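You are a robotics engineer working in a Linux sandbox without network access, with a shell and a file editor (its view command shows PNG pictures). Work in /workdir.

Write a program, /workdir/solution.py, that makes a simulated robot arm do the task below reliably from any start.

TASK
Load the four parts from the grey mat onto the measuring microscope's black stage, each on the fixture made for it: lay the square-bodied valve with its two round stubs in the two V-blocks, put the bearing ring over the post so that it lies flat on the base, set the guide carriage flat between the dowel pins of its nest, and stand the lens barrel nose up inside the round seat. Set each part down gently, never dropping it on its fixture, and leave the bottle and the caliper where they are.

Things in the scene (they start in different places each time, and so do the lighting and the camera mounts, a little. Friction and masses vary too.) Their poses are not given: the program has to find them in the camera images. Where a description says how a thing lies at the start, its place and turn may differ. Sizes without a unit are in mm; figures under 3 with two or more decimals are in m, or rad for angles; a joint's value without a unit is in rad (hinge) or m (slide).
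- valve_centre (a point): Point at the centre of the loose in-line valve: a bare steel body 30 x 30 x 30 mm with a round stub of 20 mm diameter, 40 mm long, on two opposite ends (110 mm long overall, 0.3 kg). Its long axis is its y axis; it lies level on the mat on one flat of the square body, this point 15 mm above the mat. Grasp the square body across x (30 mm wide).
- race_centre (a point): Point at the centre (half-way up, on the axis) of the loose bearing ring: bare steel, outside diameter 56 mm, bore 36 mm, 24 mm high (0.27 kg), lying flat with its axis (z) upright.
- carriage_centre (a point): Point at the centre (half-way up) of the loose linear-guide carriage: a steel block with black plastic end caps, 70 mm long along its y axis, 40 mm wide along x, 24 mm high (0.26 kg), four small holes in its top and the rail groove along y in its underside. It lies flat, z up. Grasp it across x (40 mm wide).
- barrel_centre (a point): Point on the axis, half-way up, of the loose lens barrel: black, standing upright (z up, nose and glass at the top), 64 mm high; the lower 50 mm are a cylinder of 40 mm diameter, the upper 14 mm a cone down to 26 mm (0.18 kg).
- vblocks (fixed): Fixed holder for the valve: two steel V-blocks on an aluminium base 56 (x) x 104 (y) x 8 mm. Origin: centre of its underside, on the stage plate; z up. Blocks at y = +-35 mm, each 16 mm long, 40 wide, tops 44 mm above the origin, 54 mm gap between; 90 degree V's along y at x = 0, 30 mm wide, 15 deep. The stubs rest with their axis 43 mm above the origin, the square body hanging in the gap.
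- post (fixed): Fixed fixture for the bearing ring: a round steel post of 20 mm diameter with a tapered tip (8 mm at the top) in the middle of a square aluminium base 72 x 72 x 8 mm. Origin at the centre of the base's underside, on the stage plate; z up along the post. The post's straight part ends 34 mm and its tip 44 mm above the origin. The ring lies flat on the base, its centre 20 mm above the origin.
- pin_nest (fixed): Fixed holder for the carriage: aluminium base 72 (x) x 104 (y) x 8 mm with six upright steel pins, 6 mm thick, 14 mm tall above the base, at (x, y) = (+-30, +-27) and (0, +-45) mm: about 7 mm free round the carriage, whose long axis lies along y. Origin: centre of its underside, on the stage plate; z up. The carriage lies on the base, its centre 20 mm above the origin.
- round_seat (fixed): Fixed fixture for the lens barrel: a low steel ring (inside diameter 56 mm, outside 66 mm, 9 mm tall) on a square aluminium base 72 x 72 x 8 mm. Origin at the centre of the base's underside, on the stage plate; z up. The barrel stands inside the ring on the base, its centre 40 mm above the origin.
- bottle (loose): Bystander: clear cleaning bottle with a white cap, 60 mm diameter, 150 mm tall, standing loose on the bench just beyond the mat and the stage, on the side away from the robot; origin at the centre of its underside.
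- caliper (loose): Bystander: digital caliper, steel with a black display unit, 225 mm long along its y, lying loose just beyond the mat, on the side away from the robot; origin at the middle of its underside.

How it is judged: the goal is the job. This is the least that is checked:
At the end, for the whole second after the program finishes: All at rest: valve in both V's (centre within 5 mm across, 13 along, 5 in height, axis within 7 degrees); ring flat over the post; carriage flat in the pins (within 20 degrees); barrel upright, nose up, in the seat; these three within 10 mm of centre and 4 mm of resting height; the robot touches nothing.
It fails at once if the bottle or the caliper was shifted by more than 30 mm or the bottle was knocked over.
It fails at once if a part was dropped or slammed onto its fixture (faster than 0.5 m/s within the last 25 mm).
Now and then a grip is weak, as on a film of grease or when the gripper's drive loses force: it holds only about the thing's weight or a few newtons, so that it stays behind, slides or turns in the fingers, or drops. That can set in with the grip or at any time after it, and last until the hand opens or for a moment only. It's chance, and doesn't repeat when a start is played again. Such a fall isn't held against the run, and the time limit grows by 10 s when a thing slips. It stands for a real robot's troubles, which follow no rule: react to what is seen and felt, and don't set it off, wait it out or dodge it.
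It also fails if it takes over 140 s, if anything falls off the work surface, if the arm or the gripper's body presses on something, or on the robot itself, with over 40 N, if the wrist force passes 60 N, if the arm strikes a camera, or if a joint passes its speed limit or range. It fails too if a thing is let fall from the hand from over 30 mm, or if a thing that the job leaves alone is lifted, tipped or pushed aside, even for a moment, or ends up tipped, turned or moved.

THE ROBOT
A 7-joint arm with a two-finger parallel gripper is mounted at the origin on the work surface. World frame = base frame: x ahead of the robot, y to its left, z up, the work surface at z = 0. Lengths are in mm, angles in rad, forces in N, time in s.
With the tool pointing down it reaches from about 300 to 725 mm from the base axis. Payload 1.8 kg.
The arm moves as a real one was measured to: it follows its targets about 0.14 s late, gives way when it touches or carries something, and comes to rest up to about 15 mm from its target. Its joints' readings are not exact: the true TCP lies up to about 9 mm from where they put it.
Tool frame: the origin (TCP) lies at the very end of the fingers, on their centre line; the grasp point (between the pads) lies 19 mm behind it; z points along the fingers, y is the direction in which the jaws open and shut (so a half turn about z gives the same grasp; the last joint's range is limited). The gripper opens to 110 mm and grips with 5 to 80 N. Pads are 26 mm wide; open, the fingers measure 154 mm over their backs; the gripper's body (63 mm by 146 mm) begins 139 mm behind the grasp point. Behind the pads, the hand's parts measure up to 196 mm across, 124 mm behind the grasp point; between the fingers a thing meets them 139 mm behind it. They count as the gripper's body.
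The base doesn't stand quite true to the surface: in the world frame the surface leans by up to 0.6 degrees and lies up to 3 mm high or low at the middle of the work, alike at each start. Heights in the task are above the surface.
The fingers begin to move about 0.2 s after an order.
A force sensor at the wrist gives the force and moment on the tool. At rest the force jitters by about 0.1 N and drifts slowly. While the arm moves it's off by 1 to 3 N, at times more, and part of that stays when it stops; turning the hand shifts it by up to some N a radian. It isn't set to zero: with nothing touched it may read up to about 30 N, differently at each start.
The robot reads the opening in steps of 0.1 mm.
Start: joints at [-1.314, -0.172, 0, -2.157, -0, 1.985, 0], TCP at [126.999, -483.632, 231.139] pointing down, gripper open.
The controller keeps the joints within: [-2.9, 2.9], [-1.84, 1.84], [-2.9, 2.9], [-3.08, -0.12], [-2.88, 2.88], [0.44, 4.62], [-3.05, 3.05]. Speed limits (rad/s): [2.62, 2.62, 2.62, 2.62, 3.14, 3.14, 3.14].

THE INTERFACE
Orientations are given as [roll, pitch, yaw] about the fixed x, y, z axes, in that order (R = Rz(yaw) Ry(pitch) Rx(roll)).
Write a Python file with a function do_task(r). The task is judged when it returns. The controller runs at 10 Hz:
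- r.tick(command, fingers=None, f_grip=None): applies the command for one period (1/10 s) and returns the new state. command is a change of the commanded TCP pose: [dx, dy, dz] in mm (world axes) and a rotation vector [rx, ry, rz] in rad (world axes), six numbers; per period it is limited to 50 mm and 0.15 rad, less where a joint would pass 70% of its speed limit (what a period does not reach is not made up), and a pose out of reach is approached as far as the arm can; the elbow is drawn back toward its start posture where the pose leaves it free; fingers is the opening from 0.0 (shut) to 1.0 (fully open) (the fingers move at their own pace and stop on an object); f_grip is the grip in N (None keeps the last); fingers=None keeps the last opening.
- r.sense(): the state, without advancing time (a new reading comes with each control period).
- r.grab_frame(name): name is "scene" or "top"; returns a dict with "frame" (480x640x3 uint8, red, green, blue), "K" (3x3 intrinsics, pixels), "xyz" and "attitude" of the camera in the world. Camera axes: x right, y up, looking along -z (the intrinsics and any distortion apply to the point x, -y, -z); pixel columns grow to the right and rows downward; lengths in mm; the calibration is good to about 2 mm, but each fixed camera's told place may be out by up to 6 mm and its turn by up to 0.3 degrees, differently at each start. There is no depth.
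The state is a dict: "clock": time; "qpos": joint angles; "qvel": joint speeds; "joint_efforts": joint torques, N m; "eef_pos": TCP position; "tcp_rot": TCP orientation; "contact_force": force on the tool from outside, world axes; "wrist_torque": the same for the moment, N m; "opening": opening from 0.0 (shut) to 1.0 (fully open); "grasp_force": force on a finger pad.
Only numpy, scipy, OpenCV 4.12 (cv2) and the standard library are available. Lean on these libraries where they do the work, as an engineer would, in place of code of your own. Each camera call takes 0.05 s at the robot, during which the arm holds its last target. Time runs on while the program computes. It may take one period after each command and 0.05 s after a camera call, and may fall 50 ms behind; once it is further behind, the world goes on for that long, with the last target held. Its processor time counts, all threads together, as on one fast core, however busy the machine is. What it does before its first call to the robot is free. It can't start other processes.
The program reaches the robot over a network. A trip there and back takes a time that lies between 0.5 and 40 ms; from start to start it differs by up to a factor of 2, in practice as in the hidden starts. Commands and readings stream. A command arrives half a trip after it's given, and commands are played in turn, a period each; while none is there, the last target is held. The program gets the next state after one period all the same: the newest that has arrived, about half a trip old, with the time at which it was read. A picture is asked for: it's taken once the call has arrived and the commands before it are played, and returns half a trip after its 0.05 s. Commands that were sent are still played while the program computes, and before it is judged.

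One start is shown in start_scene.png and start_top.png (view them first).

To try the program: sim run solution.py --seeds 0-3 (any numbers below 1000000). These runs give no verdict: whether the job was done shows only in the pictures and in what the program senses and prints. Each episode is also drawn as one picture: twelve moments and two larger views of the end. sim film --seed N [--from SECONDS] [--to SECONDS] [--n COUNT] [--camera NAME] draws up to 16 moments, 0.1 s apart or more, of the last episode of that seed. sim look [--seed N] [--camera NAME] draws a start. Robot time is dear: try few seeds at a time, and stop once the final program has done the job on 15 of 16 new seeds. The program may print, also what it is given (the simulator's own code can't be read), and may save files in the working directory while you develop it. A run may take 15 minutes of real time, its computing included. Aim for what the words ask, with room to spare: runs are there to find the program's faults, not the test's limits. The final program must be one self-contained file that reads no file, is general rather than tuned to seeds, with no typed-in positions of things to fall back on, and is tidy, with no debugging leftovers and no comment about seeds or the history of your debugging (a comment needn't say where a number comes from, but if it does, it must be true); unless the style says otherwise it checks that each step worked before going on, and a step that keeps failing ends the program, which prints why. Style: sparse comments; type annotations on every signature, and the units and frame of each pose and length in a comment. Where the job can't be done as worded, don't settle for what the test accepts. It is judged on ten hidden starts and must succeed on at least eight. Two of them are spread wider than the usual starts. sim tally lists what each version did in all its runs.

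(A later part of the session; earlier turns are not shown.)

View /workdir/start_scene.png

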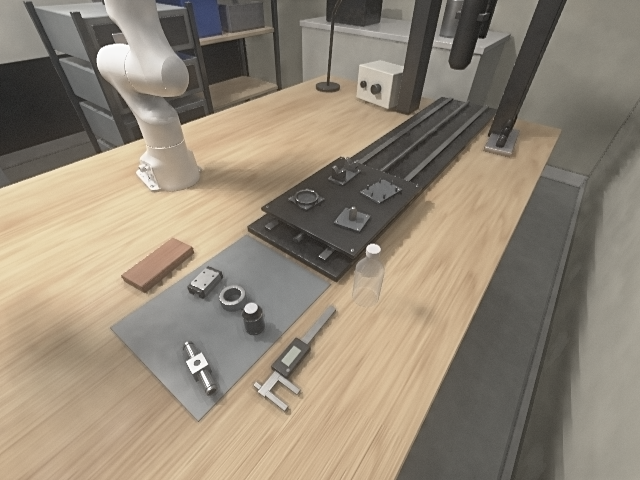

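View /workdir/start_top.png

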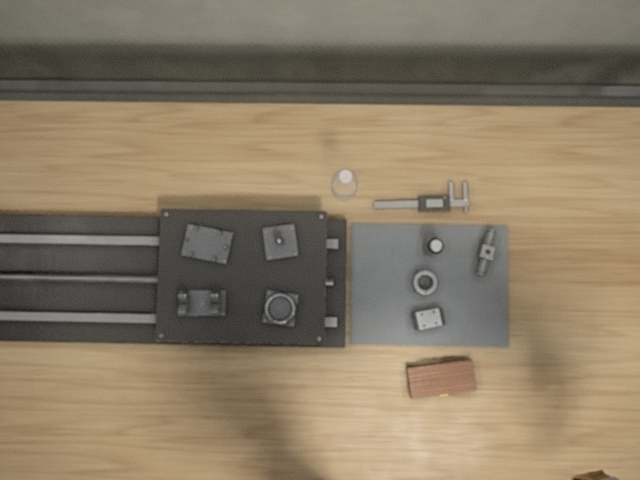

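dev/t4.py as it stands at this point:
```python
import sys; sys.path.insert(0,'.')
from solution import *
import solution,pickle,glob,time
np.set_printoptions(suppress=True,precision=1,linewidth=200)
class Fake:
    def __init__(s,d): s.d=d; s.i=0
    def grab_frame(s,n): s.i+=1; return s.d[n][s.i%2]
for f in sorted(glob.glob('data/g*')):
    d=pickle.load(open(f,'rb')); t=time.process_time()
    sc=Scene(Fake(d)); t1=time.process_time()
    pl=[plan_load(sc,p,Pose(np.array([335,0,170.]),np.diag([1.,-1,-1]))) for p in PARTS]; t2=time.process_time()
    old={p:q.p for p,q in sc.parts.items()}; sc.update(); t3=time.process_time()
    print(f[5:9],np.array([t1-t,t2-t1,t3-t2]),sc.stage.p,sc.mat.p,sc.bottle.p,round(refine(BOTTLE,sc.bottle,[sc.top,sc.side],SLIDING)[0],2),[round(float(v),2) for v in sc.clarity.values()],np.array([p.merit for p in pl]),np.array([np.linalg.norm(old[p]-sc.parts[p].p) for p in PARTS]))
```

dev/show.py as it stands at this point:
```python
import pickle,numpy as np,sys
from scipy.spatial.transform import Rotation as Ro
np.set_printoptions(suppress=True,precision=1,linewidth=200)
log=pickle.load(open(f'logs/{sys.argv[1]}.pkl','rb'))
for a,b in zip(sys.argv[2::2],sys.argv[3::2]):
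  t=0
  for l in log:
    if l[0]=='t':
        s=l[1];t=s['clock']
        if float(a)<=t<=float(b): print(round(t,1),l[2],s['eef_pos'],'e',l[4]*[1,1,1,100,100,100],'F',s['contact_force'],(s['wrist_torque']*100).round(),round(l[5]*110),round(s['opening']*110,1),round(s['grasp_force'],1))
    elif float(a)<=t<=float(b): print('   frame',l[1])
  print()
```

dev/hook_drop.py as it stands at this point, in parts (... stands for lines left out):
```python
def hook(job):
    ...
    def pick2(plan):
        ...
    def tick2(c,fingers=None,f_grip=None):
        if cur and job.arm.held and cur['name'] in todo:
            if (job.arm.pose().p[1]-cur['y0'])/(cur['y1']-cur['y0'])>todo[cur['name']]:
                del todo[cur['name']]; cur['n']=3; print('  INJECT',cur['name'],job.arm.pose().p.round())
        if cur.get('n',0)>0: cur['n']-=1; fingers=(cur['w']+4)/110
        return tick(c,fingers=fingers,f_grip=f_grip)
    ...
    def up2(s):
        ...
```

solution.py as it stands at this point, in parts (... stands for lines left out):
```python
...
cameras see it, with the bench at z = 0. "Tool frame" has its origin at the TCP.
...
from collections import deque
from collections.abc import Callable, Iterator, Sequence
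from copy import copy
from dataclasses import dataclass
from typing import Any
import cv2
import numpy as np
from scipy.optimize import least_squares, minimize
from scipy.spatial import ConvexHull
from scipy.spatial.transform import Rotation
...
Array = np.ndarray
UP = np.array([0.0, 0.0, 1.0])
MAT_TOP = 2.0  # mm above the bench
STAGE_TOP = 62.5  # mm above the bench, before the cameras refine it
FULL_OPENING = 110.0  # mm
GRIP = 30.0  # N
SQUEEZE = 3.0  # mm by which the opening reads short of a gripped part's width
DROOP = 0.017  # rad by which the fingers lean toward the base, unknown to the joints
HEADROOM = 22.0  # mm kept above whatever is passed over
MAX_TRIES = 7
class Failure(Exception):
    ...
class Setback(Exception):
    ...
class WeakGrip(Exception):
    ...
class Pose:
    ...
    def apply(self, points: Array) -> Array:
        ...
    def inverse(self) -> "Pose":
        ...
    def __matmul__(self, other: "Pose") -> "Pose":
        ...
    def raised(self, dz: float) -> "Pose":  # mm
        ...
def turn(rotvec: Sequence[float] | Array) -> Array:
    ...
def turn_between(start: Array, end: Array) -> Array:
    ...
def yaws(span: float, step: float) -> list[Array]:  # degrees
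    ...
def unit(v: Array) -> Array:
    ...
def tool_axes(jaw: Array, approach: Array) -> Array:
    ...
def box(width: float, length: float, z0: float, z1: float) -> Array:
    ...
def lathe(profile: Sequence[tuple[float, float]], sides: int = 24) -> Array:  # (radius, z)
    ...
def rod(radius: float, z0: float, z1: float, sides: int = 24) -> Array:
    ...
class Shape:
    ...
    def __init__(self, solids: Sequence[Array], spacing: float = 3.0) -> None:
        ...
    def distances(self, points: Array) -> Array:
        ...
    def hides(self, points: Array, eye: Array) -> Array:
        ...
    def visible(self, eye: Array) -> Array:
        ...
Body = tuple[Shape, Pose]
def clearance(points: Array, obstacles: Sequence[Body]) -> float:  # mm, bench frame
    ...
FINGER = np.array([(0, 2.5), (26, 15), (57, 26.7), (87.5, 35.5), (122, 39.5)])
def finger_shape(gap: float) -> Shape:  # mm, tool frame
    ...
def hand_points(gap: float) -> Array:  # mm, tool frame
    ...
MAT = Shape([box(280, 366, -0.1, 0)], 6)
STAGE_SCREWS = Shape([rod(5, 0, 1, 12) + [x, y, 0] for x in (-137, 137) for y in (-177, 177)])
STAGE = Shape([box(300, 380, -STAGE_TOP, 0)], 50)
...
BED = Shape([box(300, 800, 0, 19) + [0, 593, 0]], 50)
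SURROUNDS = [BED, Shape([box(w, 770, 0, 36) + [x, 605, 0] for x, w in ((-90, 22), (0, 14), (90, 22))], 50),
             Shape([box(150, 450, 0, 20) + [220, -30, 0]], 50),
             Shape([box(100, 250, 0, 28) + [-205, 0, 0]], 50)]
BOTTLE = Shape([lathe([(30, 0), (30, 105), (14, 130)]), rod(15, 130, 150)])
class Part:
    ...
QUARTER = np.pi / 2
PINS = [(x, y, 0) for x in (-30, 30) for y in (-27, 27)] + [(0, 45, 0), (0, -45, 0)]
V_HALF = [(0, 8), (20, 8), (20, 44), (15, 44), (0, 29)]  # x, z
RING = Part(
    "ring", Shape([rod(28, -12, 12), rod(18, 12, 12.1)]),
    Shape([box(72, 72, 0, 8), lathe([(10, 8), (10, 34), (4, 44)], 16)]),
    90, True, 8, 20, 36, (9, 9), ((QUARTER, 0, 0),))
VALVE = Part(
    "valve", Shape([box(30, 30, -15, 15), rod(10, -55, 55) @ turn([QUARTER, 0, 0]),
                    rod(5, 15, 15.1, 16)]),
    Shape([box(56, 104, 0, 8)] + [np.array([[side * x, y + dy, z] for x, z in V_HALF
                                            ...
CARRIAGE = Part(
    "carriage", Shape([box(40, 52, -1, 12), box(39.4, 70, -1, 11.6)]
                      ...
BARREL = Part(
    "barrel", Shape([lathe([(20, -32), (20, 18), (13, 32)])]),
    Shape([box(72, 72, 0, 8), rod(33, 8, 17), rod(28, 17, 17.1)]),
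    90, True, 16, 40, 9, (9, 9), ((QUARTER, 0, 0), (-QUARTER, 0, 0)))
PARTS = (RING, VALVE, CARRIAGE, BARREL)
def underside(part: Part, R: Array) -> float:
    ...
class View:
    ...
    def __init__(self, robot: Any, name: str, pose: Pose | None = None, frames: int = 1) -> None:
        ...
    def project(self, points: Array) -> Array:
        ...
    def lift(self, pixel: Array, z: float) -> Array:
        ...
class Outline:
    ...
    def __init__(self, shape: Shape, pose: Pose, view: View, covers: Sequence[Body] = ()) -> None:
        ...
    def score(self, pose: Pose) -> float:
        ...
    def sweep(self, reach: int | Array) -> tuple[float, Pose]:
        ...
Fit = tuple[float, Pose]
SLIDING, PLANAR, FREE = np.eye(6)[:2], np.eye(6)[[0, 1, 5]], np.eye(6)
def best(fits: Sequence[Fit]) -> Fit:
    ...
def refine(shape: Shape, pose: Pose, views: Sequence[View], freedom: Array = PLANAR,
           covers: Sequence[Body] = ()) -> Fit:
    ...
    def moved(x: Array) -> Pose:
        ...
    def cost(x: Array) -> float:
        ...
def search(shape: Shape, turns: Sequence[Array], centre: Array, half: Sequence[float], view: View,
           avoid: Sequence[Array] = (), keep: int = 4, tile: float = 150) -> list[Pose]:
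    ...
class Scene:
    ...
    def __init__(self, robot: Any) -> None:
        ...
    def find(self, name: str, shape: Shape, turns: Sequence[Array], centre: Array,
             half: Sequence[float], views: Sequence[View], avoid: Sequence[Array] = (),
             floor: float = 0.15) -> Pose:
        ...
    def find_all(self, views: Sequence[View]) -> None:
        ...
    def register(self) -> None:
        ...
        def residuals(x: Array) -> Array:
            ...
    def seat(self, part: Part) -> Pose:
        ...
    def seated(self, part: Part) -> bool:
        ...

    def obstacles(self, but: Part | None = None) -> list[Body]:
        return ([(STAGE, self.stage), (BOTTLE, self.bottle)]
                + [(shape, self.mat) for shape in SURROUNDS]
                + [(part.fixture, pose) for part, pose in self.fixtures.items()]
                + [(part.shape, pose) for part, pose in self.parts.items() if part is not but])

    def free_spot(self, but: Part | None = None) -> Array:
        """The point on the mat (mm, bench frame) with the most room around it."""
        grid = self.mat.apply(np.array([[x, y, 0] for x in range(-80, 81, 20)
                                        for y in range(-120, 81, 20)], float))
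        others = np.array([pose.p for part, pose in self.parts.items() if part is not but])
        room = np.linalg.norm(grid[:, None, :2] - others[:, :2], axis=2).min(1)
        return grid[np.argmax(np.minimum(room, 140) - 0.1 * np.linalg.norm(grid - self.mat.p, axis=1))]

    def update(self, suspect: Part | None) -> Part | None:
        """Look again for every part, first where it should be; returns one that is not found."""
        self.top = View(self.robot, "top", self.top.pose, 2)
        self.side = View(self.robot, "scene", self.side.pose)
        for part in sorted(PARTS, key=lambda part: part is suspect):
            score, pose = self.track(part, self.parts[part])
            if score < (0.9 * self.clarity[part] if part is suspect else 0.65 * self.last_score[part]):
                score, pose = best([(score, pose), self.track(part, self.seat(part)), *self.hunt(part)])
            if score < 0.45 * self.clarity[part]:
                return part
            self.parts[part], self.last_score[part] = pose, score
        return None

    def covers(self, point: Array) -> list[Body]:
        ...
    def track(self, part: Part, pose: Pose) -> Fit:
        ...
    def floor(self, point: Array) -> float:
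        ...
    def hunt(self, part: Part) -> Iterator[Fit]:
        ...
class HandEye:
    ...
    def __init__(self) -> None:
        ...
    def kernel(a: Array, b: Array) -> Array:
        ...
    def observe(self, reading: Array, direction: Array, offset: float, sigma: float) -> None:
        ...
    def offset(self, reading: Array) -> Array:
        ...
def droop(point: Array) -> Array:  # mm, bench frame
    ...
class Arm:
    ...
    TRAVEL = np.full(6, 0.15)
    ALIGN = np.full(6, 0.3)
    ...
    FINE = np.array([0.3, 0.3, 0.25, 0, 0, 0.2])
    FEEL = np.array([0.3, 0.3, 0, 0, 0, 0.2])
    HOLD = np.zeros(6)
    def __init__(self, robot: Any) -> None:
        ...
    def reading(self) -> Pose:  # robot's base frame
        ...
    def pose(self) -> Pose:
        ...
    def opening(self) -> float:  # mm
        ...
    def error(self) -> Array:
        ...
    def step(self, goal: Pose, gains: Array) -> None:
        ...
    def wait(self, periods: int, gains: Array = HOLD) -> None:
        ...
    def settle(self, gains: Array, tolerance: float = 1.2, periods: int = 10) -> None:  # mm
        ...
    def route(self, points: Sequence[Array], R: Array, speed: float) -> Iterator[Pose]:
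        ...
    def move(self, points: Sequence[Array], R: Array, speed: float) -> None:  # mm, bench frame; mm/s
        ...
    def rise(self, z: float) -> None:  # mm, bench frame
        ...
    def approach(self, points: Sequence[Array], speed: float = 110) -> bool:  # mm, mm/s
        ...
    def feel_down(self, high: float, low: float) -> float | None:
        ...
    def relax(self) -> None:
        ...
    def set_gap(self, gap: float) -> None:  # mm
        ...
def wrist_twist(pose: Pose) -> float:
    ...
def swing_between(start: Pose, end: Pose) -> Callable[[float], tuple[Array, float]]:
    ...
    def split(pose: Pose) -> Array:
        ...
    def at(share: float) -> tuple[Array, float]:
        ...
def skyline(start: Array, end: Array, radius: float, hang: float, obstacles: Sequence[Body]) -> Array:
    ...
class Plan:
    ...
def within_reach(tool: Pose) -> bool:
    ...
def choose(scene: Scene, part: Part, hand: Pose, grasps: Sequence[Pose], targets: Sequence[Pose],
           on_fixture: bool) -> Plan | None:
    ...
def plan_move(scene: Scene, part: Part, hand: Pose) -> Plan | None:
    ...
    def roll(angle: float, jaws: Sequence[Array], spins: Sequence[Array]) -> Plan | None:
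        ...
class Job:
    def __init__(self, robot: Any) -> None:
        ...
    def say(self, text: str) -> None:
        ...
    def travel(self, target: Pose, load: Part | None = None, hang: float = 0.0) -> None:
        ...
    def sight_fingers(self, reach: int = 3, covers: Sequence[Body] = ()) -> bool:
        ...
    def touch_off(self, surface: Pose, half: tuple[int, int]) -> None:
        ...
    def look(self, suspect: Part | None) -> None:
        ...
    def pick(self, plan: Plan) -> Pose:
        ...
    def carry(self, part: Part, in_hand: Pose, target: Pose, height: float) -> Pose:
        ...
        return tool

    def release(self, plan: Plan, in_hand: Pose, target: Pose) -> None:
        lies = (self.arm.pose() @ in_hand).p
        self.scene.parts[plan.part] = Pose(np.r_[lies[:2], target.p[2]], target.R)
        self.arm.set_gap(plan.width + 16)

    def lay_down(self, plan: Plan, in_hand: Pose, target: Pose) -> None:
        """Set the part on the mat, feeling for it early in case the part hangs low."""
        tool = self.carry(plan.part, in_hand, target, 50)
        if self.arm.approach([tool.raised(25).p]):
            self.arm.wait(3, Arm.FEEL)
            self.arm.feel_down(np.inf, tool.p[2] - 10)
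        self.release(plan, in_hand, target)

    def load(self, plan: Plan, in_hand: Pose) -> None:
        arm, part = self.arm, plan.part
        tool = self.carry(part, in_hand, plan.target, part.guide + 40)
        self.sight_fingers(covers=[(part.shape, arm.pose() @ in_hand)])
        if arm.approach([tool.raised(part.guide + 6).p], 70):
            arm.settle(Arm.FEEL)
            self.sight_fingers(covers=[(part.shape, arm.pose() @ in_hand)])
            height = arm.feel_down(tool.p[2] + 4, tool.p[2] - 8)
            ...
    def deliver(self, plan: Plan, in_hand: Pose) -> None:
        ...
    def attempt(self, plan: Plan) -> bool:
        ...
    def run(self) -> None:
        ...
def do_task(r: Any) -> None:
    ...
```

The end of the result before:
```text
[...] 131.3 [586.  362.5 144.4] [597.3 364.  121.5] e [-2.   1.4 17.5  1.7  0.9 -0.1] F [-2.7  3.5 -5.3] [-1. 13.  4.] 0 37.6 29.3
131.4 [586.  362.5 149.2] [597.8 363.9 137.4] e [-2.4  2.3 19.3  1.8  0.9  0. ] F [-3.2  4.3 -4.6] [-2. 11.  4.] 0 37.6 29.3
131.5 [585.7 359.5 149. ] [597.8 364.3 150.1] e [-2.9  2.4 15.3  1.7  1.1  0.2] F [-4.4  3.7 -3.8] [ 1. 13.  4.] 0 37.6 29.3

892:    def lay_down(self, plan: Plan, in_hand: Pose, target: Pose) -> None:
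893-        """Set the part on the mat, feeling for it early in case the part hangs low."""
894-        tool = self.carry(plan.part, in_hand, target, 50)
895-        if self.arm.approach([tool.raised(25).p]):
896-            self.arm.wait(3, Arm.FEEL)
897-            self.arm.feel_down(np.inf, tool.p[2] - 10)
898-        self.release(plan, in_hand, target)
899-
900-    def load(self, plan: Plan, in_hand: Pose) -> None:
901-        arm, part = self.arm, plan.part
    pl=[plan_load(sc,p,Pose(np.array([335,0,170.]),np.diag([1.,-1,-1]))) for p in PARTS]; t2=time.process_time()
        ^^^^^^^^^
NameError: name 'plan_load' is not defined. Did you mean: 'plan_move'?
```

```bash
cd /workdir; python3 - <<'E'
s=open('solution.py').read()
i=s.index('    def lay_down'); j=s.index('    def load(')
s=s[:i]+'''    def lay_down(self, plan: Plan, in_hand: Pose, target: Pose) -> None:
        """Set the part on an open surface, feeling for it early in case the part hangs low."""
        arm, tool = self.arm, target @ in_hand.inverse()
        if np.linalg.norm((tool.p - arm.goal.p)[:2]) > 20 or not np.allclose(tool.R, arm.goal.R, atol=0.1):
            self.carry(plan.part, in_hand, target, 50)
        if arm.approach([np.r_[tool.p[:2], min(tool.p[2] + 25, arm.goal.p[2])]]):
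            arm.wait(3, Arm.FEEL)
            arm.feel_down(np.inf, tool.p[2] - 10)
        self.release(plan, in_hand, target)

'''+s[j:]
open('solution.py','w').write(s)
s=open('dev/hook_drop.py').read()
s=s.replace("cur['n']=3;","cur['n']=3;cur['weak']=WEAK;").replace("        if cur.get('n',0)>0:","        if cur.get('weak'):\n            if job.arm.held: f_grip=5\n        elif cur.get('n',0)>0:")
open('dev/hook_drop.py','w').write(s)
E
sed -i 's/plan_load/plan_move/; s/sc.update()/sc.update(None)/' dev/t4.py; OMP_NUM_THREADS=1 python3 dev/t4.py 2>&1 | cut -c1-30,80-230 | sed 's/np.float64//g'
(cat solution.py; echo 'WEAK=True;SCRIPTS=[dict(barrel=.02,carriage=.3,valve=.7,ring=.45)]'; cat dev/hook_drop.py dev/rec.py) > dev/run.py; sim run dev/run.py --seeds 12
cat > dev/hook_inv.py <<'E'

def hook(job):
    sc=job.scene; seated=sc.seated; sc.seated=lambda p: p is not CARRIAGE or seated(p)
    to=job.touch_off
    def to2(s,h):
        to(s,h)
        if s is sc.mat:
            q=sc.parts[CARRIAGE]; sc.parts[CARRIAGE]=Pose(q.p,q.R@turn([0,np.pi,0]))
            while sc.parts[CARRIAGE].R[2,2]<.9:
                p=plan_move(sc,CARRIAGE,job.arm.goal); job.say(f'setup {p.room:.1f} {p.target.R[2].round(1)} {job.attempt(p)}')
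            job.look(CARRIAGE); print('  found',sc.parts[CARRIAGE].R[:,2].round(2))
    job.touch_off=to2
E
cat solution.py dev/hook_inv.py dev/rec.py > dev/run2.py; sim run dev/run2.py --seeds 13
```

```text
g00_ [2.8 0.2 0.1] [539.3 174. ] 0.3 [0.71, 0.4, 0.49, 0.67] [19.  16.8 18.  18.9] [0.1 0.  0.  0.1]
g01_ [2.6 0.2 0.1] [524.4 176. ] 0.3 [0.72, 0.48, 0.54, 0.7] [18.6 18.3 18.2 19.2] [0.1 0.  0.1 0.1]
g02_ [2.7 0.2 0.1] [521.1 246. ] 0.32 [0.63, 0.35, 0.42, 0.6] [18.9 16.9 16.9 18.7] [0.1 0.  0.  0. ]
g02_ [2.8 0.2 0.1] [525.1 194. ] 0.34 [0.65, 0.42, 0.49, 0.63] [18.9 17.8 18.8 19.1] [0.  0.1 0.1 0. ]
g04_ [2.5 0.2 0.1] [527.9 243. ] 0.32 [0.61, 0.41, 0.48, 0.7] [19.2 17.9 17.2 19.1] [0.1 0.  0.  0. ]
g05_ [2.6 0.2 0.1] [526.1 166. ] 0.26 [0.7, 0.39, 0.53, 0.62] [19.1 17.1 18.4 19.1] [0.2 0.1 0.  0.2]
g06_ [2.8 0.2 0.1] [540.8 256. ] 0.28 [0.7, 0.42, 0.5, 0.7] [18.6 17.2 17.6 19. ] [0.2 0.1 0.1 0.1]
g07_ [2.6 0.2 0.1] [512.4 240. ] 0.33 [0.6, 0.4, 0.48, 0.55] [18.2 16.8 18.4 19. ] [0.1 0.2 0.  0.1]
g08_ [2.9 0.2 0.1] [527.2 250. ] 0.3 [0.63, 0.39, 0.52, 0.66] [18.9 17.7 17.4 19. ] [0.1 0.1 0.1 0.2]
g09_ [2.9 0.3 0.1] [540.1 174. ] 0.29 [0.64, 0.45, 0.48, 0.61] [19.1 16.7 17.9 19. ] [0.2 0.1 0.1 0.1]
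g10_ [2.9 0.2 0.1] [515.9 270. ] 0.32 [0.7, 0.37, 0.47, 0.64] [19.  17.4 17.5 19. ] [0.2 0.1 0.  0.1]
g11_ [2.9 0.2 0.1] [509.6 272. ] 0.29 [0.7, 0.45, 0.53, 0.6] [18.7 16.5 13.4 19. ] [0.1 0.  0.  0.1]
g12_ [2.9 0.3 0.1] [528.8 288. ] 0.28 [0.64, 0.43, 0.52, 0.63] [18.9 18.  16.5 19. ] [0.4 0.  0.  0.1]
g13_ [2.9 0.3 0.1] [509.8 213. ] 0.31 [0.66, 0.39, 0.47, 0.68] [19.  11.  12.1 19. ] [0.1 0.1 0.1 0.1]
g14_ [2.6 0.2 0.1] [518.  172. ] 0.33 [0.6, 0.35, 0.47, 0.56] [19.  17.6 17.4 19. ] [0.1 0.3 0.  0.1]
g15_ [3.  0.2 0.1] [519.4 177. ] 0.32 [0.66, 0.38, 0.53, 0.6] [19.1 17.3 16.6 18.9] [0. 0. 0. 0.]
g16_ [2.9 0.2 0.1] [517.1 149. ] 0.28 [0.66, 0.39, 0.5, 0.62] [18.9 18.4 18.5 19.3] [0.1 0.1 0.  0.1]
g17_ [2.9 0.2 0.1] [513.6 185. ] 0.3 [0.61, 0.37, 0.47, 0.67] [18.8 10.1 18.3 19. ] [0.  0.1 0.1 0.2]
seed 12: ran (137.77 s, 4.23 s of it while the program computed)
  peaks (forces smoothed over 0.04 s; joint_speed as a share of its limit): {'wrist_N': 9.04, 'joint_speed': 0.48}
  printed:
      INJECT barrel [ 581. -118.   43.]
      24.9 s  barrel: the grip weakened, so it is back where it was
      found barrel [ 576. -130.   34.] [0. 0. 1.] 1.01 None
      INJECT ring [452. -71. 103.]
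      42.5 s  ring: seated, 1.0 mm off centre
      INJECT valve [579. 207. 141.]
      64.8 s  valve: it did not go down to its seat, so it is back on the mat
      found valve [ 493. -241.   17.] [0. 0. 1.] 0.92 None
      74.0 s  carriage: the grip weakened, so it is back where it was
      found carriage [ 586. -351.   14.] [0. 0. 1.] 1.0 None
      90.0 s  barrel: seated, 1.4 mm off centre
     104.9 s  valve: seated, 3.9 mm off centre
      INJECT carriage [ 550. -135.   77.]
     118.0 s  carriage: the grip weakened, so it is back where it was
      found carriage [ 587. -352.   14.] [0. 0. 1.] 0.99 None
     136.1 s  carriage: seated, 1.3 mm off centre
     136.1 s  all four parts are seated
    log 51397_0
seed 12 drawn, picture: /workdir/pics/film_34_12.png
1 run
seed 13: stopped at 150.01 s: out of time (150.01 s, 2.67 s of it while the program computed)
  peaks (forces smoothed over 0.04 s; joint_speed as a share of its limit): {'wrist_N': 16.06, 'joint_speed': 0.38}
  printed:
      23.6 s  setup 12.0 [-0.  0. -1.] True
      27.6 s  carriage: the fingers met something on the way down
      28.0 s  setup 12.0 [-0.  0. -1.] False
      30.1 s  carriage: the fingers met something on the way down
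      30.5 s  setup 12.0 [-0.  0. -1.] False
      32.5 s  carriage: the fingers met something on the way down
      32.9 s  setup 12.0 [-0.  0. -1.] False
      35.0 s  carriage: the fingers met something on the way down
      35.4 s  setup 12.0 [-0.  0. -1.] False
      37.5 s  carriage: the fingers met something on the way down
      37.9 s  setup 12.0 [-0.  0. -1.] False
      39.9 s  carriage: the fingers met something on the way down
      40.3 s  setup 12.0 [-0.  0. -1.] False
      42.4 s  carriage: the fingers met something on the way down
      42.8 s  setup 12.0 [-0.  0. -1.] False
      44.9 s  carriage: the fingers met something on the way down
      45.3 s  setup 12.0 [-0.  0. -1.] False
      47.3 s  carriage: the fingers met something on the way down
      47.7 s  setup 12.0 [-0.  0. -1.] False
      49.8 s  carriage: the fingers met something on the way down
      50.2 s  setup 12.0 [-0.  0. -1.] False
      52.3 s  carriage: the fingers met something on the way down
      52.7 s  setup 12.0 [-0.  0. -1.] False
      54.7 s  carriage: the fingers met something on the way down
      55.1 s  setup 12.0 [-0.  0. -1.] False
      57.2 s  carriage: the fingers met something on the way down
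      57.6 s  setup 12.0 [-0.  0. -1.] False
      59.7 s  carriage: the fingers met something on the way down
      60.1 s  setup 12.0 [-0.  0. -1.] False
      62.1 s  carriage: the fingers met something on the way down
      62.5 s  setup 12.0 [-0.  0. -1.] False
      64.6 s  carriage: the fingers met something on the way down
      65.0 s  setup 12.0 [-0.  0. -1.] False
      67.1 s  carriage: the fingers met something on the way down
      67.5 s  setup 12.0 [-0.  0. -1.] False
      69.5 s  carriage: the fingers met something on the way down
      70.0 s  setup 12.0 [-0.  0. -1.] False
      72.0 s  carriage: the fingers met something on the way down
      72.4 s  setup 12.0 [-0.  0. -1.] False
      74.5 s  carriage: the fingers met something on the way down
      74.9 s  setup 12.0 [-0.  0. -1.] False
      77.0 s  carriage: the fingers met something on the way down
      77.3 s  setup 12.0 [-0.  0. -1.] False
      79.4 s  carriage: the fingers met something on the way down
      79.8 s  setup 12.0 [-0.  0. -1.] False
      81.9 s  carriage: the fingers met something on the way down
      82.3 s  setup 12.0 [-0.  0. -1.] False
      84.3 s  carriage: the fingers met something on the way down
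      84.8 s  setup 12.0 [-0.  0. -1.] False
      86.8 s  carriage: the fingers met something on the way down
      87.2 s  setup 12.0 [-0.  0. -1.] False
      89.3 s  carriage: the fingers met something on the way down
      89.7 s  setup 12.0 [-0.  0. -1.] False
      91.8 s  carriage: the fingers met something on the way down
      92.2 s  setup 12.0 [-0.  0. -1.] False
      94.2 s  carriage: the fingers met something on the way down
      94.6 s  setup 12.0 [-0.  0. -1.] False
      96.7 s  carriage: the fingers met something on the way down
      97.1 s  setup 12.0 [-0.  0. -1.] False
      99.2 s  carriage: the fingers met something on the way down
      99.6 s  setup 12.0 [-0.  0. -1.] False
     101.6 s  carriage: the fingers met something on the way down
     102.0 s  setup 12.0 [-0.  0. -1.] False
     104.1 s  carriage: the fingers met something on the way down
     104.5 s  setup 12.0 [-0.  0. -1.] False
     106.6 s  carriage: the fingers met something on the way down
     107.0 s  setup 12.0 [-0.  0. -1.] False
     109.0 s  carriage: the fingers met something on the way down
     109.4 s  setup 12.0 [-0.  0. -1.] False
     111.5 s  carriage: the fingers met something on the way down
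     111.9 s  setup 12.0 [-0.  0. -1.] False
     114.0 s  carriage: the fingers met something on the way down
     114.4 s  setup 12.0 [-0.  0. -1.] False
     116.4 s  carriage: the fingers met something on the way down
     116.8 s  setup 12.0 [-0.  0. -1.] False
     118.9 s  carriage: the fingers met something on the way down
     119.3 s  setup 12.0 [-0.  0. -1.] False
     121.4 s  carriage: the fingers met something on the way down
     121.8 s  setup 12.0 [-0.  0. -1.] False
     123.8 s  carriage: the fingers met something on the way down
     124.2 s  setup 12.0 [-0.  0. -1.] False
     126.3 s  carriage: the fingers met something on the way down
     126.7 s  setup 12.0 [-0.  0. -1.] False
     128.8 s  carriage: the fingers met something on the way down
     129.2 s  setup 12.0 [-0.  0. -1.] False
     131.2 s  carriage: the fingers met something on the way down
     131.6 s  setup 12.0 [-0.  0. -1.] False
     133.7 s  carriage: the fingers met something on the way down
     134.1 s  setup 12.0 [-0.  0. -1.] False
     136.2 s  carriage: the fingers met something on the way down
     136.6 s  setup 12.0 [-0.  0. -1.] False
     138.6 s  carriage: the fingers met something on the way down
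     139.0 s  setup 12.0 [-0.  0. -1.] False
     141.1 s  carriage: the fingers met something on the way down
     141.5 s  setup 12.0 [-0.  0. -1.] False
     143.6 s  carriage: the fingers met something on the way down
     144.0 s  setup 12.0 [-0.  0. -1.] False
     146.0 s  carriage: the fingers met something on the way down
     146.4 s  setup 12.0 [-0.  0. -1.] False
     148.5 s  carriage: the fingers met something on the way down
     148.9 s  setup 12.0 [-0.  0. -1.] False
    log 52861_0
seed 13 drawn, picture: /workdir/pics/film_35_13.png
1 run
```

```bash
cd /workdir; sim film --seed 13 --from 14 --to 29 --n 16; python3 dev/show.py 52861_0 18 19.2 21 23.8 26 27.7 | cut -c 1-140
```

```text
picture: /workdir/pics/part_0_13.png
18.1 [ 428.1 -152.8    5.9] [ 436.1 -156.3   11.8] e [ 1.4 -0.3  1.   0.5  1.1 -1.1] F [-0.5  9.8  3.1] [  6.  21. -30.] 72 94.0 0.0
18.2 [ 428.1 -152.8    5.9] [ 436.2 -156.4   11.9] e [ 0.1  0.4  0.2  0.6  1.3 -1. ] F [-0.6  9.9  3.2] [  6.  22. -29.] 0 94.0 0.0
18.3 [ 428.1 -152.8    5.9] [ 436.2 -156.5   11.9] e [ 0.   0.5  0.1  0.6  1.3 -1. ] F [-0.8 10.2  3.1] [  5.  22. -30.] 0 78.4 0.0
18.4 [ 428.1 -152.8    5.9] [ 436.2 -156.6   11.9] e [ 0.1  0.5  0.1  0.6  1.3 -1. ] F [-0.8 10.5  2. ] [ 16.  21. -29.] 0 67.6 30.0
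18.5 [ 428.1 -152.8    5.9] [ 436.2 -156.6   11.9] e [ 0.1  0.6  0.1  0.6  1.3 -1. ] F [-0.8 10.   1.6] [ 10.  23. -30.] 0 67.6 30.0
18.6 [ 428.  -153.5    9.5] [ 436.2 -156.6   11.9] e [ 0.1  0.6  0.1  0.6  1.3 -1. ] F [-0.6 10.5  2.2] [ 19.  21. -30.] 0 67.6 30.0
18.7 [ 428.  -153.5   18.8] [ 436.3 -156.6   12. ] e [ 0.1  0.6  0.1  0.7  1.3 -1. ] F [-0.8 10.1  0.2] [  7.  19. -30.] 0 67.6 30.0
18.8 [ 428.  -153.5   30.8] [ 435.7 -156.7   12.7] e [-0.   0.1  3.6  0.7  1.3 -1. ] F [-1.2 10.1 -0.9] [  8.  24. -30.] 0 67.6 30.0
18.9 [ 428.  -153.5   42.9] [ 435.7 -157.1   16.9] e [ 0.5  0.1 12.2  0.5  0.8 -1. ] F [-0.  10.1 -1.5] [  7.  22. -29.] 0 67.6 30.0
19.0 [ 428.  -153.5   52.2] [ 436.9 -157.9   26. ] e [ 0.6  0.5 20.1  0.2  0.  -0.9] F [-0.2  9.  -0.8] [  5.  17. -30.] 0 67.6 30.0
19.1 [ 428.  -153.5   55.9] [ 438.8 -159.    38. ] e [-0.7  1.4 23.1  0.2 -0.4 -0.9] F [-0.4 10.8  1. ] [  4.  14. -29.] 0 67.6 30.0

21.0 [ 610.5 -312.8   52. ] [ 621.7 -314.    60.1] e [-2.9 -2.   3.8 -0.4 -0.2  2.3] F [0.1 9.9 0.3] [ -9.  11. -15.] 0 66.6 30.0
21.1 [ 610.5 -312.8   43.4] [ 621.4 -314.6   60.1] e [-3.4 -1.3  2.9 -0.3 -0.1  1.3] F [-0.4 10.4  0.4] [ -6.  17. -15.] 0 66.6 30.0
21.2 [ 610.5 -312.8   34.8] [ 620.4 -315.    58.7] e [-3.1 -0.8 -0.9 -0.3 -0.1  0.6] F [ 0.4 10.9  0.7] [-11.   9. -15.] 0 66.6 30.0
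21.3 [ 610.5 -312.8   30.9] [ 618.6 -315.    54.3] e [-2.1 -0.4 -8.2 -0.4 -0.3  0.1] F [ 0.1 10.1  0.6] [-10.  16. -14.] 0 66.6 30.0
21.4 [ 610.5 -312.8   30.9] [ 617.3 -314.9   48.1] e [ -0.3  -0.4 -12.3  -0.6  -0.6  -0.1] F [-0.1  9.8 -0.4] [-10.  16. -14.] 0 66.6 30.0
21.5 [ 610.5 -312.8   30.9] [ 616.9 -314.8   43. ] e [  1.   -0.5 -10.   -0.8  -0.9  -0.2] F [-0.4  9.8 -0.4] [-12.  13. -14.] 0 66.6 30.0
21.6 [ 610.5 -312.8   30.9] [ 616.8 -314.7   40.4] e [ 1.4 -0.6 -5.  -0.9 -1.1 -0.3] F [-0.4  9.8 -0.5] [-10.  12. -14.] 0 66.6 30.0
21.7 [ 610.5 -312.8   28.7] [ 616.8 -314.7   39.9] e [ 1.5 -0.7 -2.4 -0.9 -1.2 -0.3] F [-0.5  9.9  0.2] [ -9.  14. -15.] 0 66.6 30.0
21.8 [ 610.5 -312.8   26.5] [ 617.1 -314.9   39.9] e [ 1.6 -0.7 -1.9 -1.  -1.2 -0.3] F [-0.1 10.   0.5] [ -9.  11. -14.] 0 66.6 30.0
21.9 [ 610.5 -312.8   24.3] [ 617.3 -315.    39.4] e [ 1.3 -0.6 -4.1 -0.9 -1.1 -0.3] F [-0.3 10.4  0.7] [ -9.  12. -15.] 0 66.6 30.0
22.0 [ 610.5 -312.8   22.1] [ 617.6 -315.1   37.9] e [ 1.  -0.4 -5.7 -0.9 -1.  -0.3] F [ 0.1 10.2  0.3] [ -9.  12. -14.] 0 66.6 30.0
22.1 [ 610.5 -312.8   19.9] [ 617.7 -315.2   35.6] e [ 0.8 -0.3 -6.4 -0.9 -1.  -0.3] F [-0.   9.6  0.2] [-10.  13. -14.] 0 66.6 30.0
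22.2 [ 610.5 -312.8   17.7] [ 617.9 -315.2   33. ] e [ 0.6 -0.2 -6.4 -0.9 -1.  -0.3] F [0.  9.9 0.3] [-10.  13. -14.] 0 66.6 30.0
22.3 [ 610.5 -312.8   15.5] [ 618.  -315.3   30.4] e [ 0.5 -0.2 -5.9 -0.9 -1.  -0.3] F [-0.2 10.1  0.4] [-10.  12. -14.] 0 66.6 30.0
22.4 [ 610.5 -312.8   13.3] [ 618.  -315.5   28. ] e [ 0.4 -0.1 -5.5 -0.9 -1.  -0.3] F [-0.3 10.1  0.3] [-11.  12. -14.] 0 66.6 30.0
22.5 [ 610.5 -312.8   11.1] [ 618.1 -315.8   25.8] e [ 0.3  0.1 -5.3 -0.9 -1.1 -0.3] F [-0.3 10.3  0. ] [-10.  12. -15.] 0 66.6 30.0
22.6 [ 610.5 -312.8    8.9] [ 618.2 -316.    23.7] e [ 0.3  0.4 -5.3 -0.9 -1.1 -0.2] F [-0.4  9.9 -0. ] [-10.  12. -14.] 0 66.6 30.0
22.7 [ 610.5 -312.8    6.7] [ 618.2 -316.2   21.7] e [ 0.2  0.6 -5.5 -0.9 -1.1 -0.2] F [-0.  10.4 -0. ] [-10.  12. -14.] 0 66.6 30.0
22.8 [ 610.5 -312.8    4.5] [ 618.4 -316.3   19.6] e [ 0.1  0.8 -5.6 -0.9 -1.  -0.2] F [-1.7 11.1  6.1] [ 13.  58. -14.] 0 66.6 30.0
22.9 [ 610.5 -312.8    4.5] [ 618.8 -316.5   19.6] e [-0.   0.9 -5.8 -0.9 -1.  -0.2] F [-0.5 10.6  2.5] [ -4.  24. -15.] 0 66.6 30.0
23.0 [ 610.5 -312.8    4.5] [ 618.9 -316.5   19.7] e [-0.4  1.1 -8.  -0.8 -0.9 -0.2] F [-0.6 10.4  2.2] [ -5.  22. -15.] 0 66.6 30.0
23.1 [ 610.5 -312.8   11.5] [ 618.9 -316.5   19.7] e [-0.5  1.1 -8.  -0.8 -0.9 -0.2] F [-0.7 10.5  2.3] [ -5.  23. -14.] 0 66.6 30.0
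23.2 [ 610.5 -312.8   11.5] [ 618.9 -316.6   19.7] e [-0.5  1.1 -8.  -0.8 -0.9 -0.2] F [-0.7 10.5  2. ] [ -2.  24. -15.] 0 66.6 30.0
23.3 [ 610.5 -312.8   11.5] [ 618.9 -316.6   19.7] e [-0.5  1.1 -1.  -0.8 -0.9 -0.2] F [-0.7 10.4  2.1] [ -2.  23. -14.] 86 66.6 30.0
23.4 [ 610.5 -312.8   11.5] [ 618.9 -316.6   19.7] e [-0.5  1.1 -1.  -0.8 -0.9 -0.2] F [-0.6 10.4  2.1] [ -0.  22. -14.] 86 66.6 30.0
23.5 [ 610.5 -312.8   11.5] [ 619.1 -316.8   19.9] e [-0.5  1.1 -1.  -0.8 -0.9 -0.2] F [-0.4 10.1  2.9] [ -9.  15. -15.] 86 80.8 0.0
23.6 [ 610.5 -312.8   11.5] [ 619.9 -317.4   20.8] e [-0.8  1.4 -1.3 -0.8 -0.8 -0.2] F [ 0.1 10.3  3.2] [ -9.  15. -14.] 86 85.3 0.0
23.7 [ 610.5 -312.8   15.3] [ 620.6 -318.    21.5] e [-1.6  2.  -2.1 -0.7 -0.7 -0.2] F [-0.4 10.   2.8] [ -8.  16. -15.] 64 85.9 0.0

26.0 [ 611.2 -313.8   60.7] [ 619.2 -317.4   66.7] e [-0.3  1.1  0.9  0.3 -0.2 -9.3] F [-0.8  9.7 -0.6] [ 10.  15. -28.] 64 65.1 30.0
26.1 [ 611.2 -313.8   60.9] [ 619.2 -317.3   67.2] e [-0.2  1.1  0.8  0.3 -0.2 -8.5] F [-1.5 10.1 -0.9] [ 11.  13. -28.] 64 65.1 30.0
26.2 [ 611.3 -313.8   61. ] [ 619.2 -317.3   67.6] e [-0.2  1.   0.7  0.3 -0.2 -7.5] F [-0.4  9.9 -0.6] [ 11.  13. -27.] 64 65.1 30.0
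26.3 [ 611.3 -313.8   61. ] [ 619.2 -317.3   67.8] e [-0.2  1.   0.5  0.3 -0.2 -6.3] F [-0.7 10.3  0.6] [ 12.  13. -26.] 64 65.1 30.0
26.4 [ 611.3 -313.8   61. ] [ 619.3 -317.3   68. ] e [-0.2  0.9  0.3  0.3 -0.1 -4.8] F [-1.1 10.1  0.2] [ 12.  13. -27.] 64 65.1 30.0
26.5 [ 611.3 -313.8   61. ] [ 619.3 -317.3   68.1] e [-0.3  1.   0.2  0.3 -0.1 -3.4] F [-0.4 10.2 -0.1] [ 12.  13. -26.] 64 65.1 30.0
   frame scene
26.7 [ 611.3 -313.8   58.6] [ 619.4 -317.2   68.2] e [-0.7  1.3  0.2  0.3 -0.1 -2.2] F [-0.5  9.6  0.3] [ 10.  12. -26.] 64 65.1 30.0
26.8 [ 611.3 -313.8   52.4] [ 619.  -316.3   67.4] e [-0.7  1.1  0.1  0.3 -0.1 -0.9] F [-0.7 10.   0.2] [  7.   8. -25.] 64 65.1 30.0
26.9 [ 611.3 -313.8   43.6] [ 617.2 -314.2   64.9] e [-0.3  0.3 -1.5  0.1 -0.2 -0.3] F [-0.4  9.8  1.2] [  9.  12. -26.] 64 65.1 30.0
27.0 [ 611.3 -313.8   33.5] [ 615.5 -311.6   60.5] e [ 1.4 -1.9 -5.2 -0.2 -0.6  0. ] F [-0.9 10.1  0.8] [ 12.  12. -25.] 64 65.1 30.0
27.1 [ 611.3 -313.8   23.4] [ 614.3 -309.7   54.4] e [ 3.2 -4.5 -9.6 -0.4 -0.8  0.2] F [-1.1 10.6  1.6] [ 15.  16. -26.] 64 65.1 30.0
27.2 [ 611.3 -313.8   14.6] [ 614.4 -309.4   46.4] e [  4.4  -6.5 -13.6  -0.7  -0.8   0.2] F [-1.1 10.4  1.6] [ 13.  14. -26.] 64 65.1 30.0
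27.3 [ 611.3 -313.8    8.4] [ 615.  -310.6   36.3] e [  4.3  -6.7 -15.7  -0.8  -0.8   0.3] F [-0.  10.3  0.3] [  9.   9. -26.] 64 65.1 30.0
27.4 [ 611.3 -313.8    6. ] [ 615.  -311.9   25.8] e [  3.7  -5.6 -14.5  -0.9  -0.8   0.4] F [-6.3 12.8 26.5] [131. 159. -17.] 64 65.2 30.0
27.5 [ 611.3 -313.8   17.6] [ 617.  -313.1   26.9] e [  3.8  -4.3 -10.2  -1.   -0.8   0.6] F [-0.1  9.9  1.2] [  1.   3. -25.] 64 65.1 30.0
27.6 [ 611.3 -313.8   17.6] [ 617.4 -313.7   26.9] e [  1.7  -3.  -13.6  -1.   -0.3   0.8] F [-0.9 10.   0.4] [  5.  13. -26.] 64 65.1 30.0
```

View /workdir/pics/part_0_13.png

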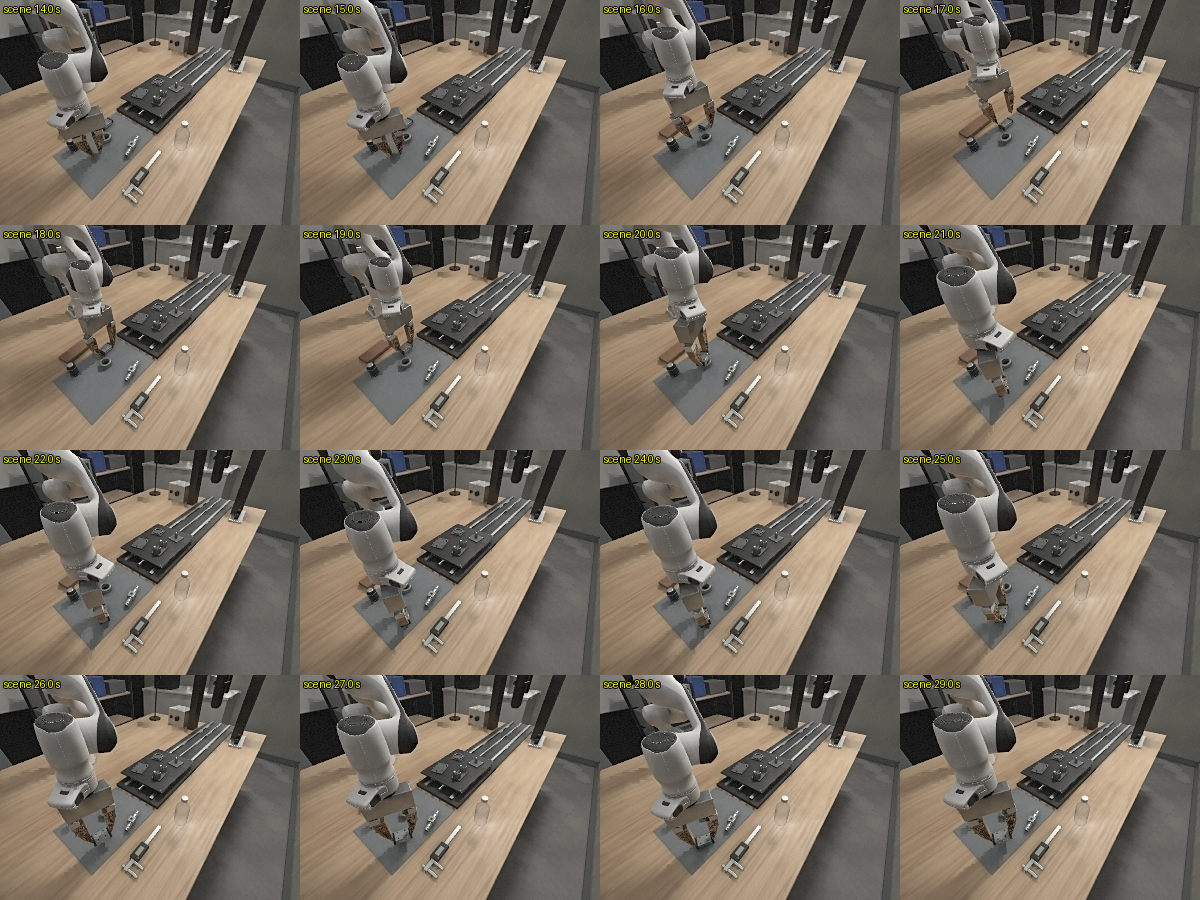

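```bash
cd /workdir; python3 - <<'E'
s=open('solution.py').read()
i=s.index('    def free_spot'); j=s.index('    def update(')
s=s[:i]+'''    def free_spot(self, but: Part) -> Array:
        """A roomy point on the mat (mm, bench frame), near enough for the hand to lean there."""
        grid = self.mat.apply(np.array([[x, y, 0] for x in range(-80, 81, 20)
                                        for y in range(-120, 81, 20)], float))
        others = [(part.shape, pose) for part, pose in self.parts.items() if part is not but]
        return max(grid[np.hypot(grid[:, 0], grid[:, 1]) < 590],
                   key=lambda at: min(clearance(at[None], others), 110) - 0.1 * np.linalg.norm(at - self.mat.p))

'''+s[j:]
open('solution.py','w').write(s)
s=open('dev/hook_inv.py').read()
s=s.replace("while sc.parts[CARRIAGE].R[2,2]<.9:","for _ in range(3):\n                if sc.parts[CARRIAGE].R[2,2]>.9: break\n                job.arm.rise(80)")
open('dev/hook_inv.py','w').write(s)
E
cat solution.py dev/hook_inv.py dev/rec.py > dev/run2.py; sim run dev/run2.py --seeds 14
```

```text
seed 14: ran (81.18 s, 5.78 s of it while the program computed)
  peaks (forces smoothed over 0.04 s; joint_speed as a share of its limit): {'wrist_N': 10.19, 'joint_speed': 0.72}
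  printed:
      26.0 s  setup 7.4 [ 1. -0. -0.] True
      37.6 s  setup 12.0 [ 0. -0.  1.] True
      found [-0.  0. -1.]
      39.5 s  carriage: it has fallen over; turning it on the mat
      54.6 s  carriage: it has fallen over; turning it on the mat
      79.6 s  carriage: seated, 1.6 mm off centre
      79.6 s  all four parts are seated
    log 52552_0
seed 14 drawn, picture: /workdir/pics/film_36_14.png
1 run
```

View /workdir/pics/film_36_14.png

```bash
cd /workdir; python3 - <<'E'
import pickle,numpy as np
np.set_printoptions(suppress=True,precision=2,linewidth=200)
T=[l for l in pickle.load(open('logs/52552_0.pkl','rb')) if l[0]=='t']
q=np.array([t[1]['qpos'] for t in T]); v=np.array([t[1]['qvel'] for t in T])
print(q.min(0),q.max(0),np.abs(v).max(0)); 
for t in T:
    if np.abs(t[4][:3]).max()>30 or np.abs(t[4][3:]).max()>.25 or np.abs(t[1]['qvel']).max()>1.7: print(round(t[1]['clock'],1),t[2],t[4],t[1]['qpos'],t[1]['qvel'])
E
```

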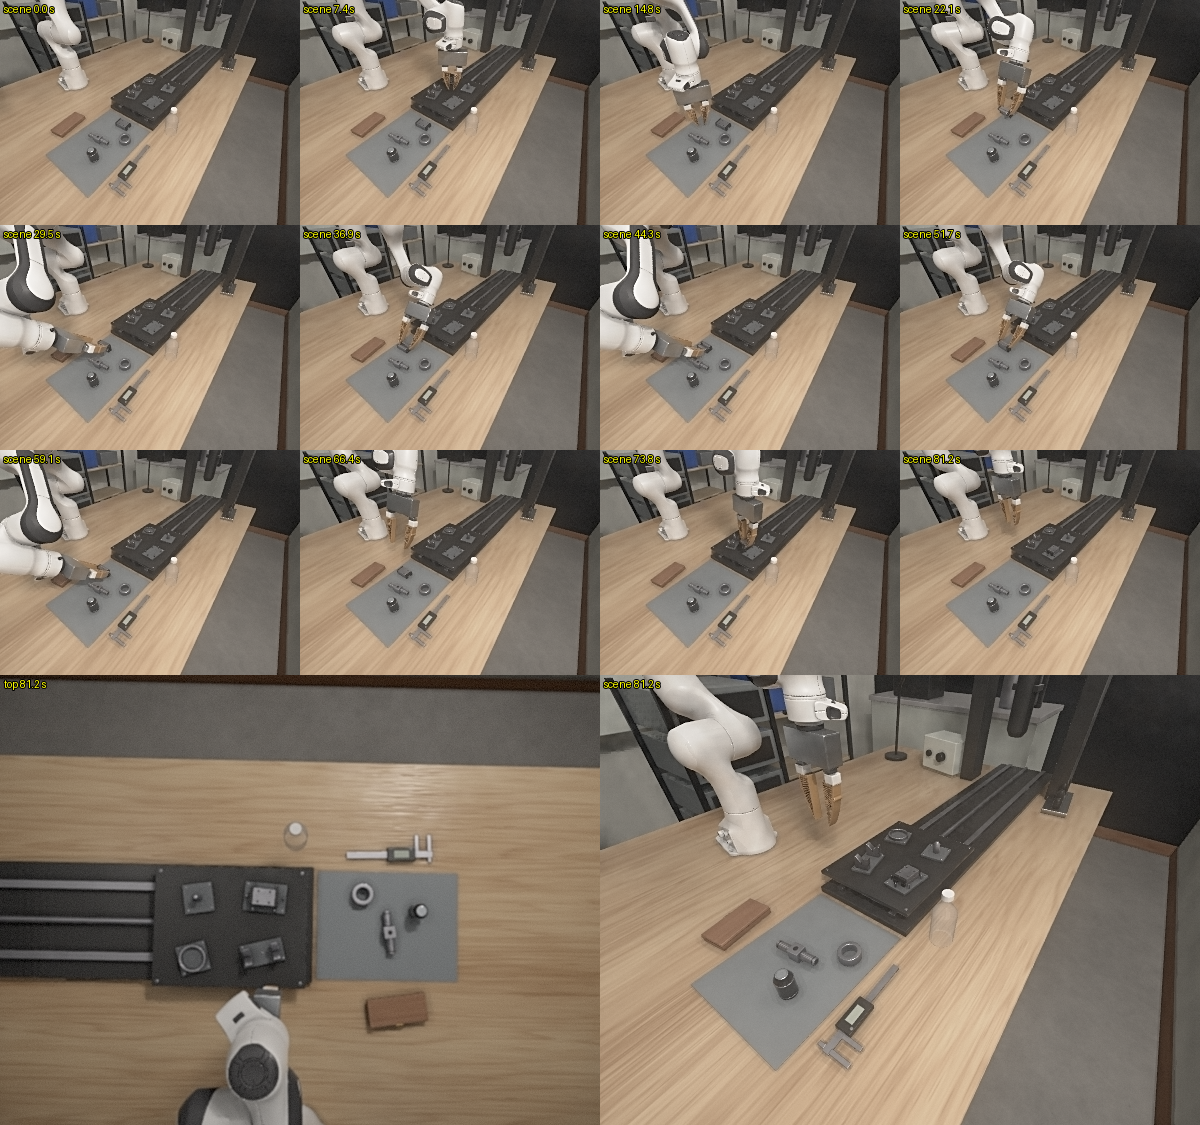

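```text
[-1.31 -0.71 -0.76 -2.74 -1.15  1.63 -1.36] [ 0.15  0.67  0.72 -1.59  0.72  2.61  2.58] [0.76 1.86 0.99 1.38 1.7  1.11 1.91]
5.1 [438.42  38.12 149.42] [27.65 31.7  -8.26  0.05  0.02  0.02] [-0.62 -0.57  0.58 -2.63  0.31  2.16  0.79] [0.3  0.54 0.4  0.35 0.   0.27 0.62]
5.2 [453.48  63.35 145.46] [28.15 33.34 -8.44  0.05  0.03  0.02] [-0.6  -0.51  0.62 -2.59  0.31  2.19  0.85] [ 0.23  0.67  0.38  0.45 -0.09  0.24  0.61]
5.3 [467.36  86.6  141.82] [26.56 31.44 -8.31  0.04  0.03  0.02] [-0.58 -0.44  0.66 -2.54  0.29  2.21  0.92] [ 0.2   0.75  0.33  0.51 -0.31  0.19  0.67]
20.3 [539.43 -97.74  98.65] [-4.7  -0.75 31.19 -0.02  0.01  0.  ] [-0.69  0.6   0.18 -1.71  0.57  1.78  0.7 ] [-0.04 -0.37  0.03  0.   -0.03 -0.27  0.18]
27.5 [ 451.   -154.42   73.7 ] [-2.4  -2.11  1.39  0.06 -0.02  0.01] [ 0.02 -0.07 -0.17 -2.5  -0.56  2.43  1.78] [-0.21 -0.17 -0.44 -0.    1.47  0.28 -1.77]
27.6 [ 451.22 -157.46   72.57] [-0.35 -0.71 -0.83  0.07 -0.02  0.01] [-0.   -0.08 -0.21 -2.5  -0.4   2.45  1.6 ] [-0.15 -0.09 -0.46  0.03  1.64  0.09 -1.89]
27.7 [ 451.45 -160.53   71.43] [ 3.42 -0.96 -1.98  0.07 -0.01  0.01] [-0.01 -0.09 -0.26 -2.5  -0.23  2.45  1.41] [-0.13  0.01 -0.45  0.13  1.7  -0.07 -1.91]
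27.8 [ 451.67 -163.58   70.3 ] [ 7.17 -2.42 -2.6   0.07 -0.01  0.  ] [-0.03 -0.08 -0.3  -2.47 -0.06  2.42  1.22] [-0.17  0.11 -0.41  0.31  1.62 -0.45 -1.8 ]
33.2 [ 449.98 -138.07   74.21] [ 3.98 -5.54 -1.44 -0.09 -0.03  0.  ] [-0.5  -0.1   0.31 -2.51 -0.24  2.44  1.49] [ 0.04 -0.15  0.48 -0.33 -1.56  0.2   1.76]
33.3 [ 449.92 -137.86   74.21] [ 6.26 -5.22 -0.92 -0.09 -0.03  0.  ] [-0.5  -0.11  0.35 -2.54 -0.4   2.45  1.67] [ 0.01 -0.02  0.49 -0.19 -1.53 -0.01  1.74]
43.3 [ 400.91 -130.16  104.17] [ 17.57 -31.95 -14.03   0.02   0.03  -0.03] [ 0.11 -0.42 -0.55 -2.59  0.12  2.13  0.97] [ 0.05  1.4  -0.99  0.86  1.48 -0.21 -1.64]
43.4 [ 416.17 -146.4    88.93] [ 19.1  -34.18 -19.8    0.01   0.04  -0.01] [ 0.12 -0.26 -0.64 -2.49  0.27  2.09  0.8 ] [ 0.06  1.7  -0.89  1.09  1.57 -0.67 -1.59]
43.5 [ 429.86 -160.97   75.26] [ 21.61 -33.07 -23.96   0.01   0.04   0.  ] [ 0.12 -0.08 -0.72 -2.38  0.43  2.    0.65] [-0.07  1.86 -0.59  1.24  1.43 -0.98 -1.3 ]
43.6 [ 440.93 -172.76   64.2 ] [ 24.46 -29.53 -26.95   0.03   0.04   0.02] [ 0.09  0.1  -0.75 -2.24  0.56  1.9   0.54] [-0.49  1.83 -0.03  1.38  1.11 -1.09 -0.89]
48.4 [ 449.66 -138.7    74.22] [ 4.78 -6.11 -3.18 -0.09 -0.03  0.01] [-0.46 -0.1   0.26 -2.5  -0.24  2.43  1.53] [ 0.05 -0.12  0.49 -0.29 -1.54  0.16  1.75]
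48.5 [ 449.69 -138.11   74.22] [ 6.88 -5.87 -2.34 -0.09 -0.03  0.01] [-0.46 -0.1   0.31 -2.52 -0.4   2.43  1.7 ] [ 0.03  0.01  0.48 -0.18 -1.49  0.01  1.71]
55.5 [ 401.81 -130.43  109.79] [ 17.99 -30.37 -13.21   0.02   0.03  -0.02] [ 0.1  -0.42 -0.55 -2.59  0.12  2.13  0.99] [ 0.06  1.37 -0.99  0.88  1.46 -0.23 -1.64]
55.6 [ 417.27 -146.74   95.86] [ 19.38 -32.53 -18.72   0.01   0.04  -0.01] [ 0.11 -0.27 -0.64 -2.49  0.27  2.08  0.83] [ 0.07  1.69 -0.91  1.1   1.57 -0.69 -1.61]
55.7 [ 431.14 -161.37   83.35] [ 21.87 -31.7  -22.68   0.01   0.04   0.  ] [ 0.11 -0.09 -0.72 -2.37  0.42  2.    0.68] [-0.06  1.85 -0.62  1.25  1.45 -1.   -1.32]
55.8 [ 442.37 -173.2    73.24] [ 24.66 -28.13 -25.42   0.03   0.03   0.02] [ 0.09  0.09 -0.76 -2.24  0.56  1.89  0.57] [-0.48  1.83 -0.05  1.38  1.13 -1.11 -0.92]
60.7 [ 450.24 -139.77   73.89] [ 4.64 -6.05 -3.13 -0.09 -0.03  0.01] [-0.46 -0.09  0.26 -2.49 -0.25  2.42  1.55] [ 0.07 -0.11  0.47 -0.28 -1.54  0.13  1.74]
78.7 [464.33  73.66 146.12] [-31.98  -2.07   5.54   0.01  -0.01  -0.  ] [ 0.12  0.04  0.03 -2.15 -0.01  2.2  -1.35] [ 0.03 -0.86 -0.   -0.9   0.   -0.    0.  ]
78.8 [432.3   70.28 152.03] [-35.91  -2.06   5.88   0.01  -0.01   0.  ] [ 0.12 -0.05  0.03 -2.25 -0.01  2.19 -1.35] [ 0.03 -1.02  0.   -0.98  0.   -0.07  0.  ]
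78.9 [402.06  67.08 157.62] [-37.06  -1.59   4.62   0.01  -0.01   0.  ] [ 0.12 -0.16  0.03 -2.34 -0.01  2.18 -1.35] [ 0.03 -1.12  0.   -0.97  0.   -0.17 -0.  ]
79.0 [375.42  64.27 162.54] [-35.11  -0.55   2.27   0.02  -0.02   0.  ] [ 0.13 -0.27  0.03 -2.44 -0.01  2.16 -1.35] [ 0.03 -1.14 -0.   -0.91  0.02 -0.23 -0.  ]
79.1 [354.16  62.02 166.46] [-31.     0.62  -0.23   0.02  -0.02   0.01] [ 0.13 -0.39  0.03 -2.52 -0.01  2.14 -1.35] [ 0.04 -1.07 -0.01 -0.8   0.03 -0.25 -0.01]
```

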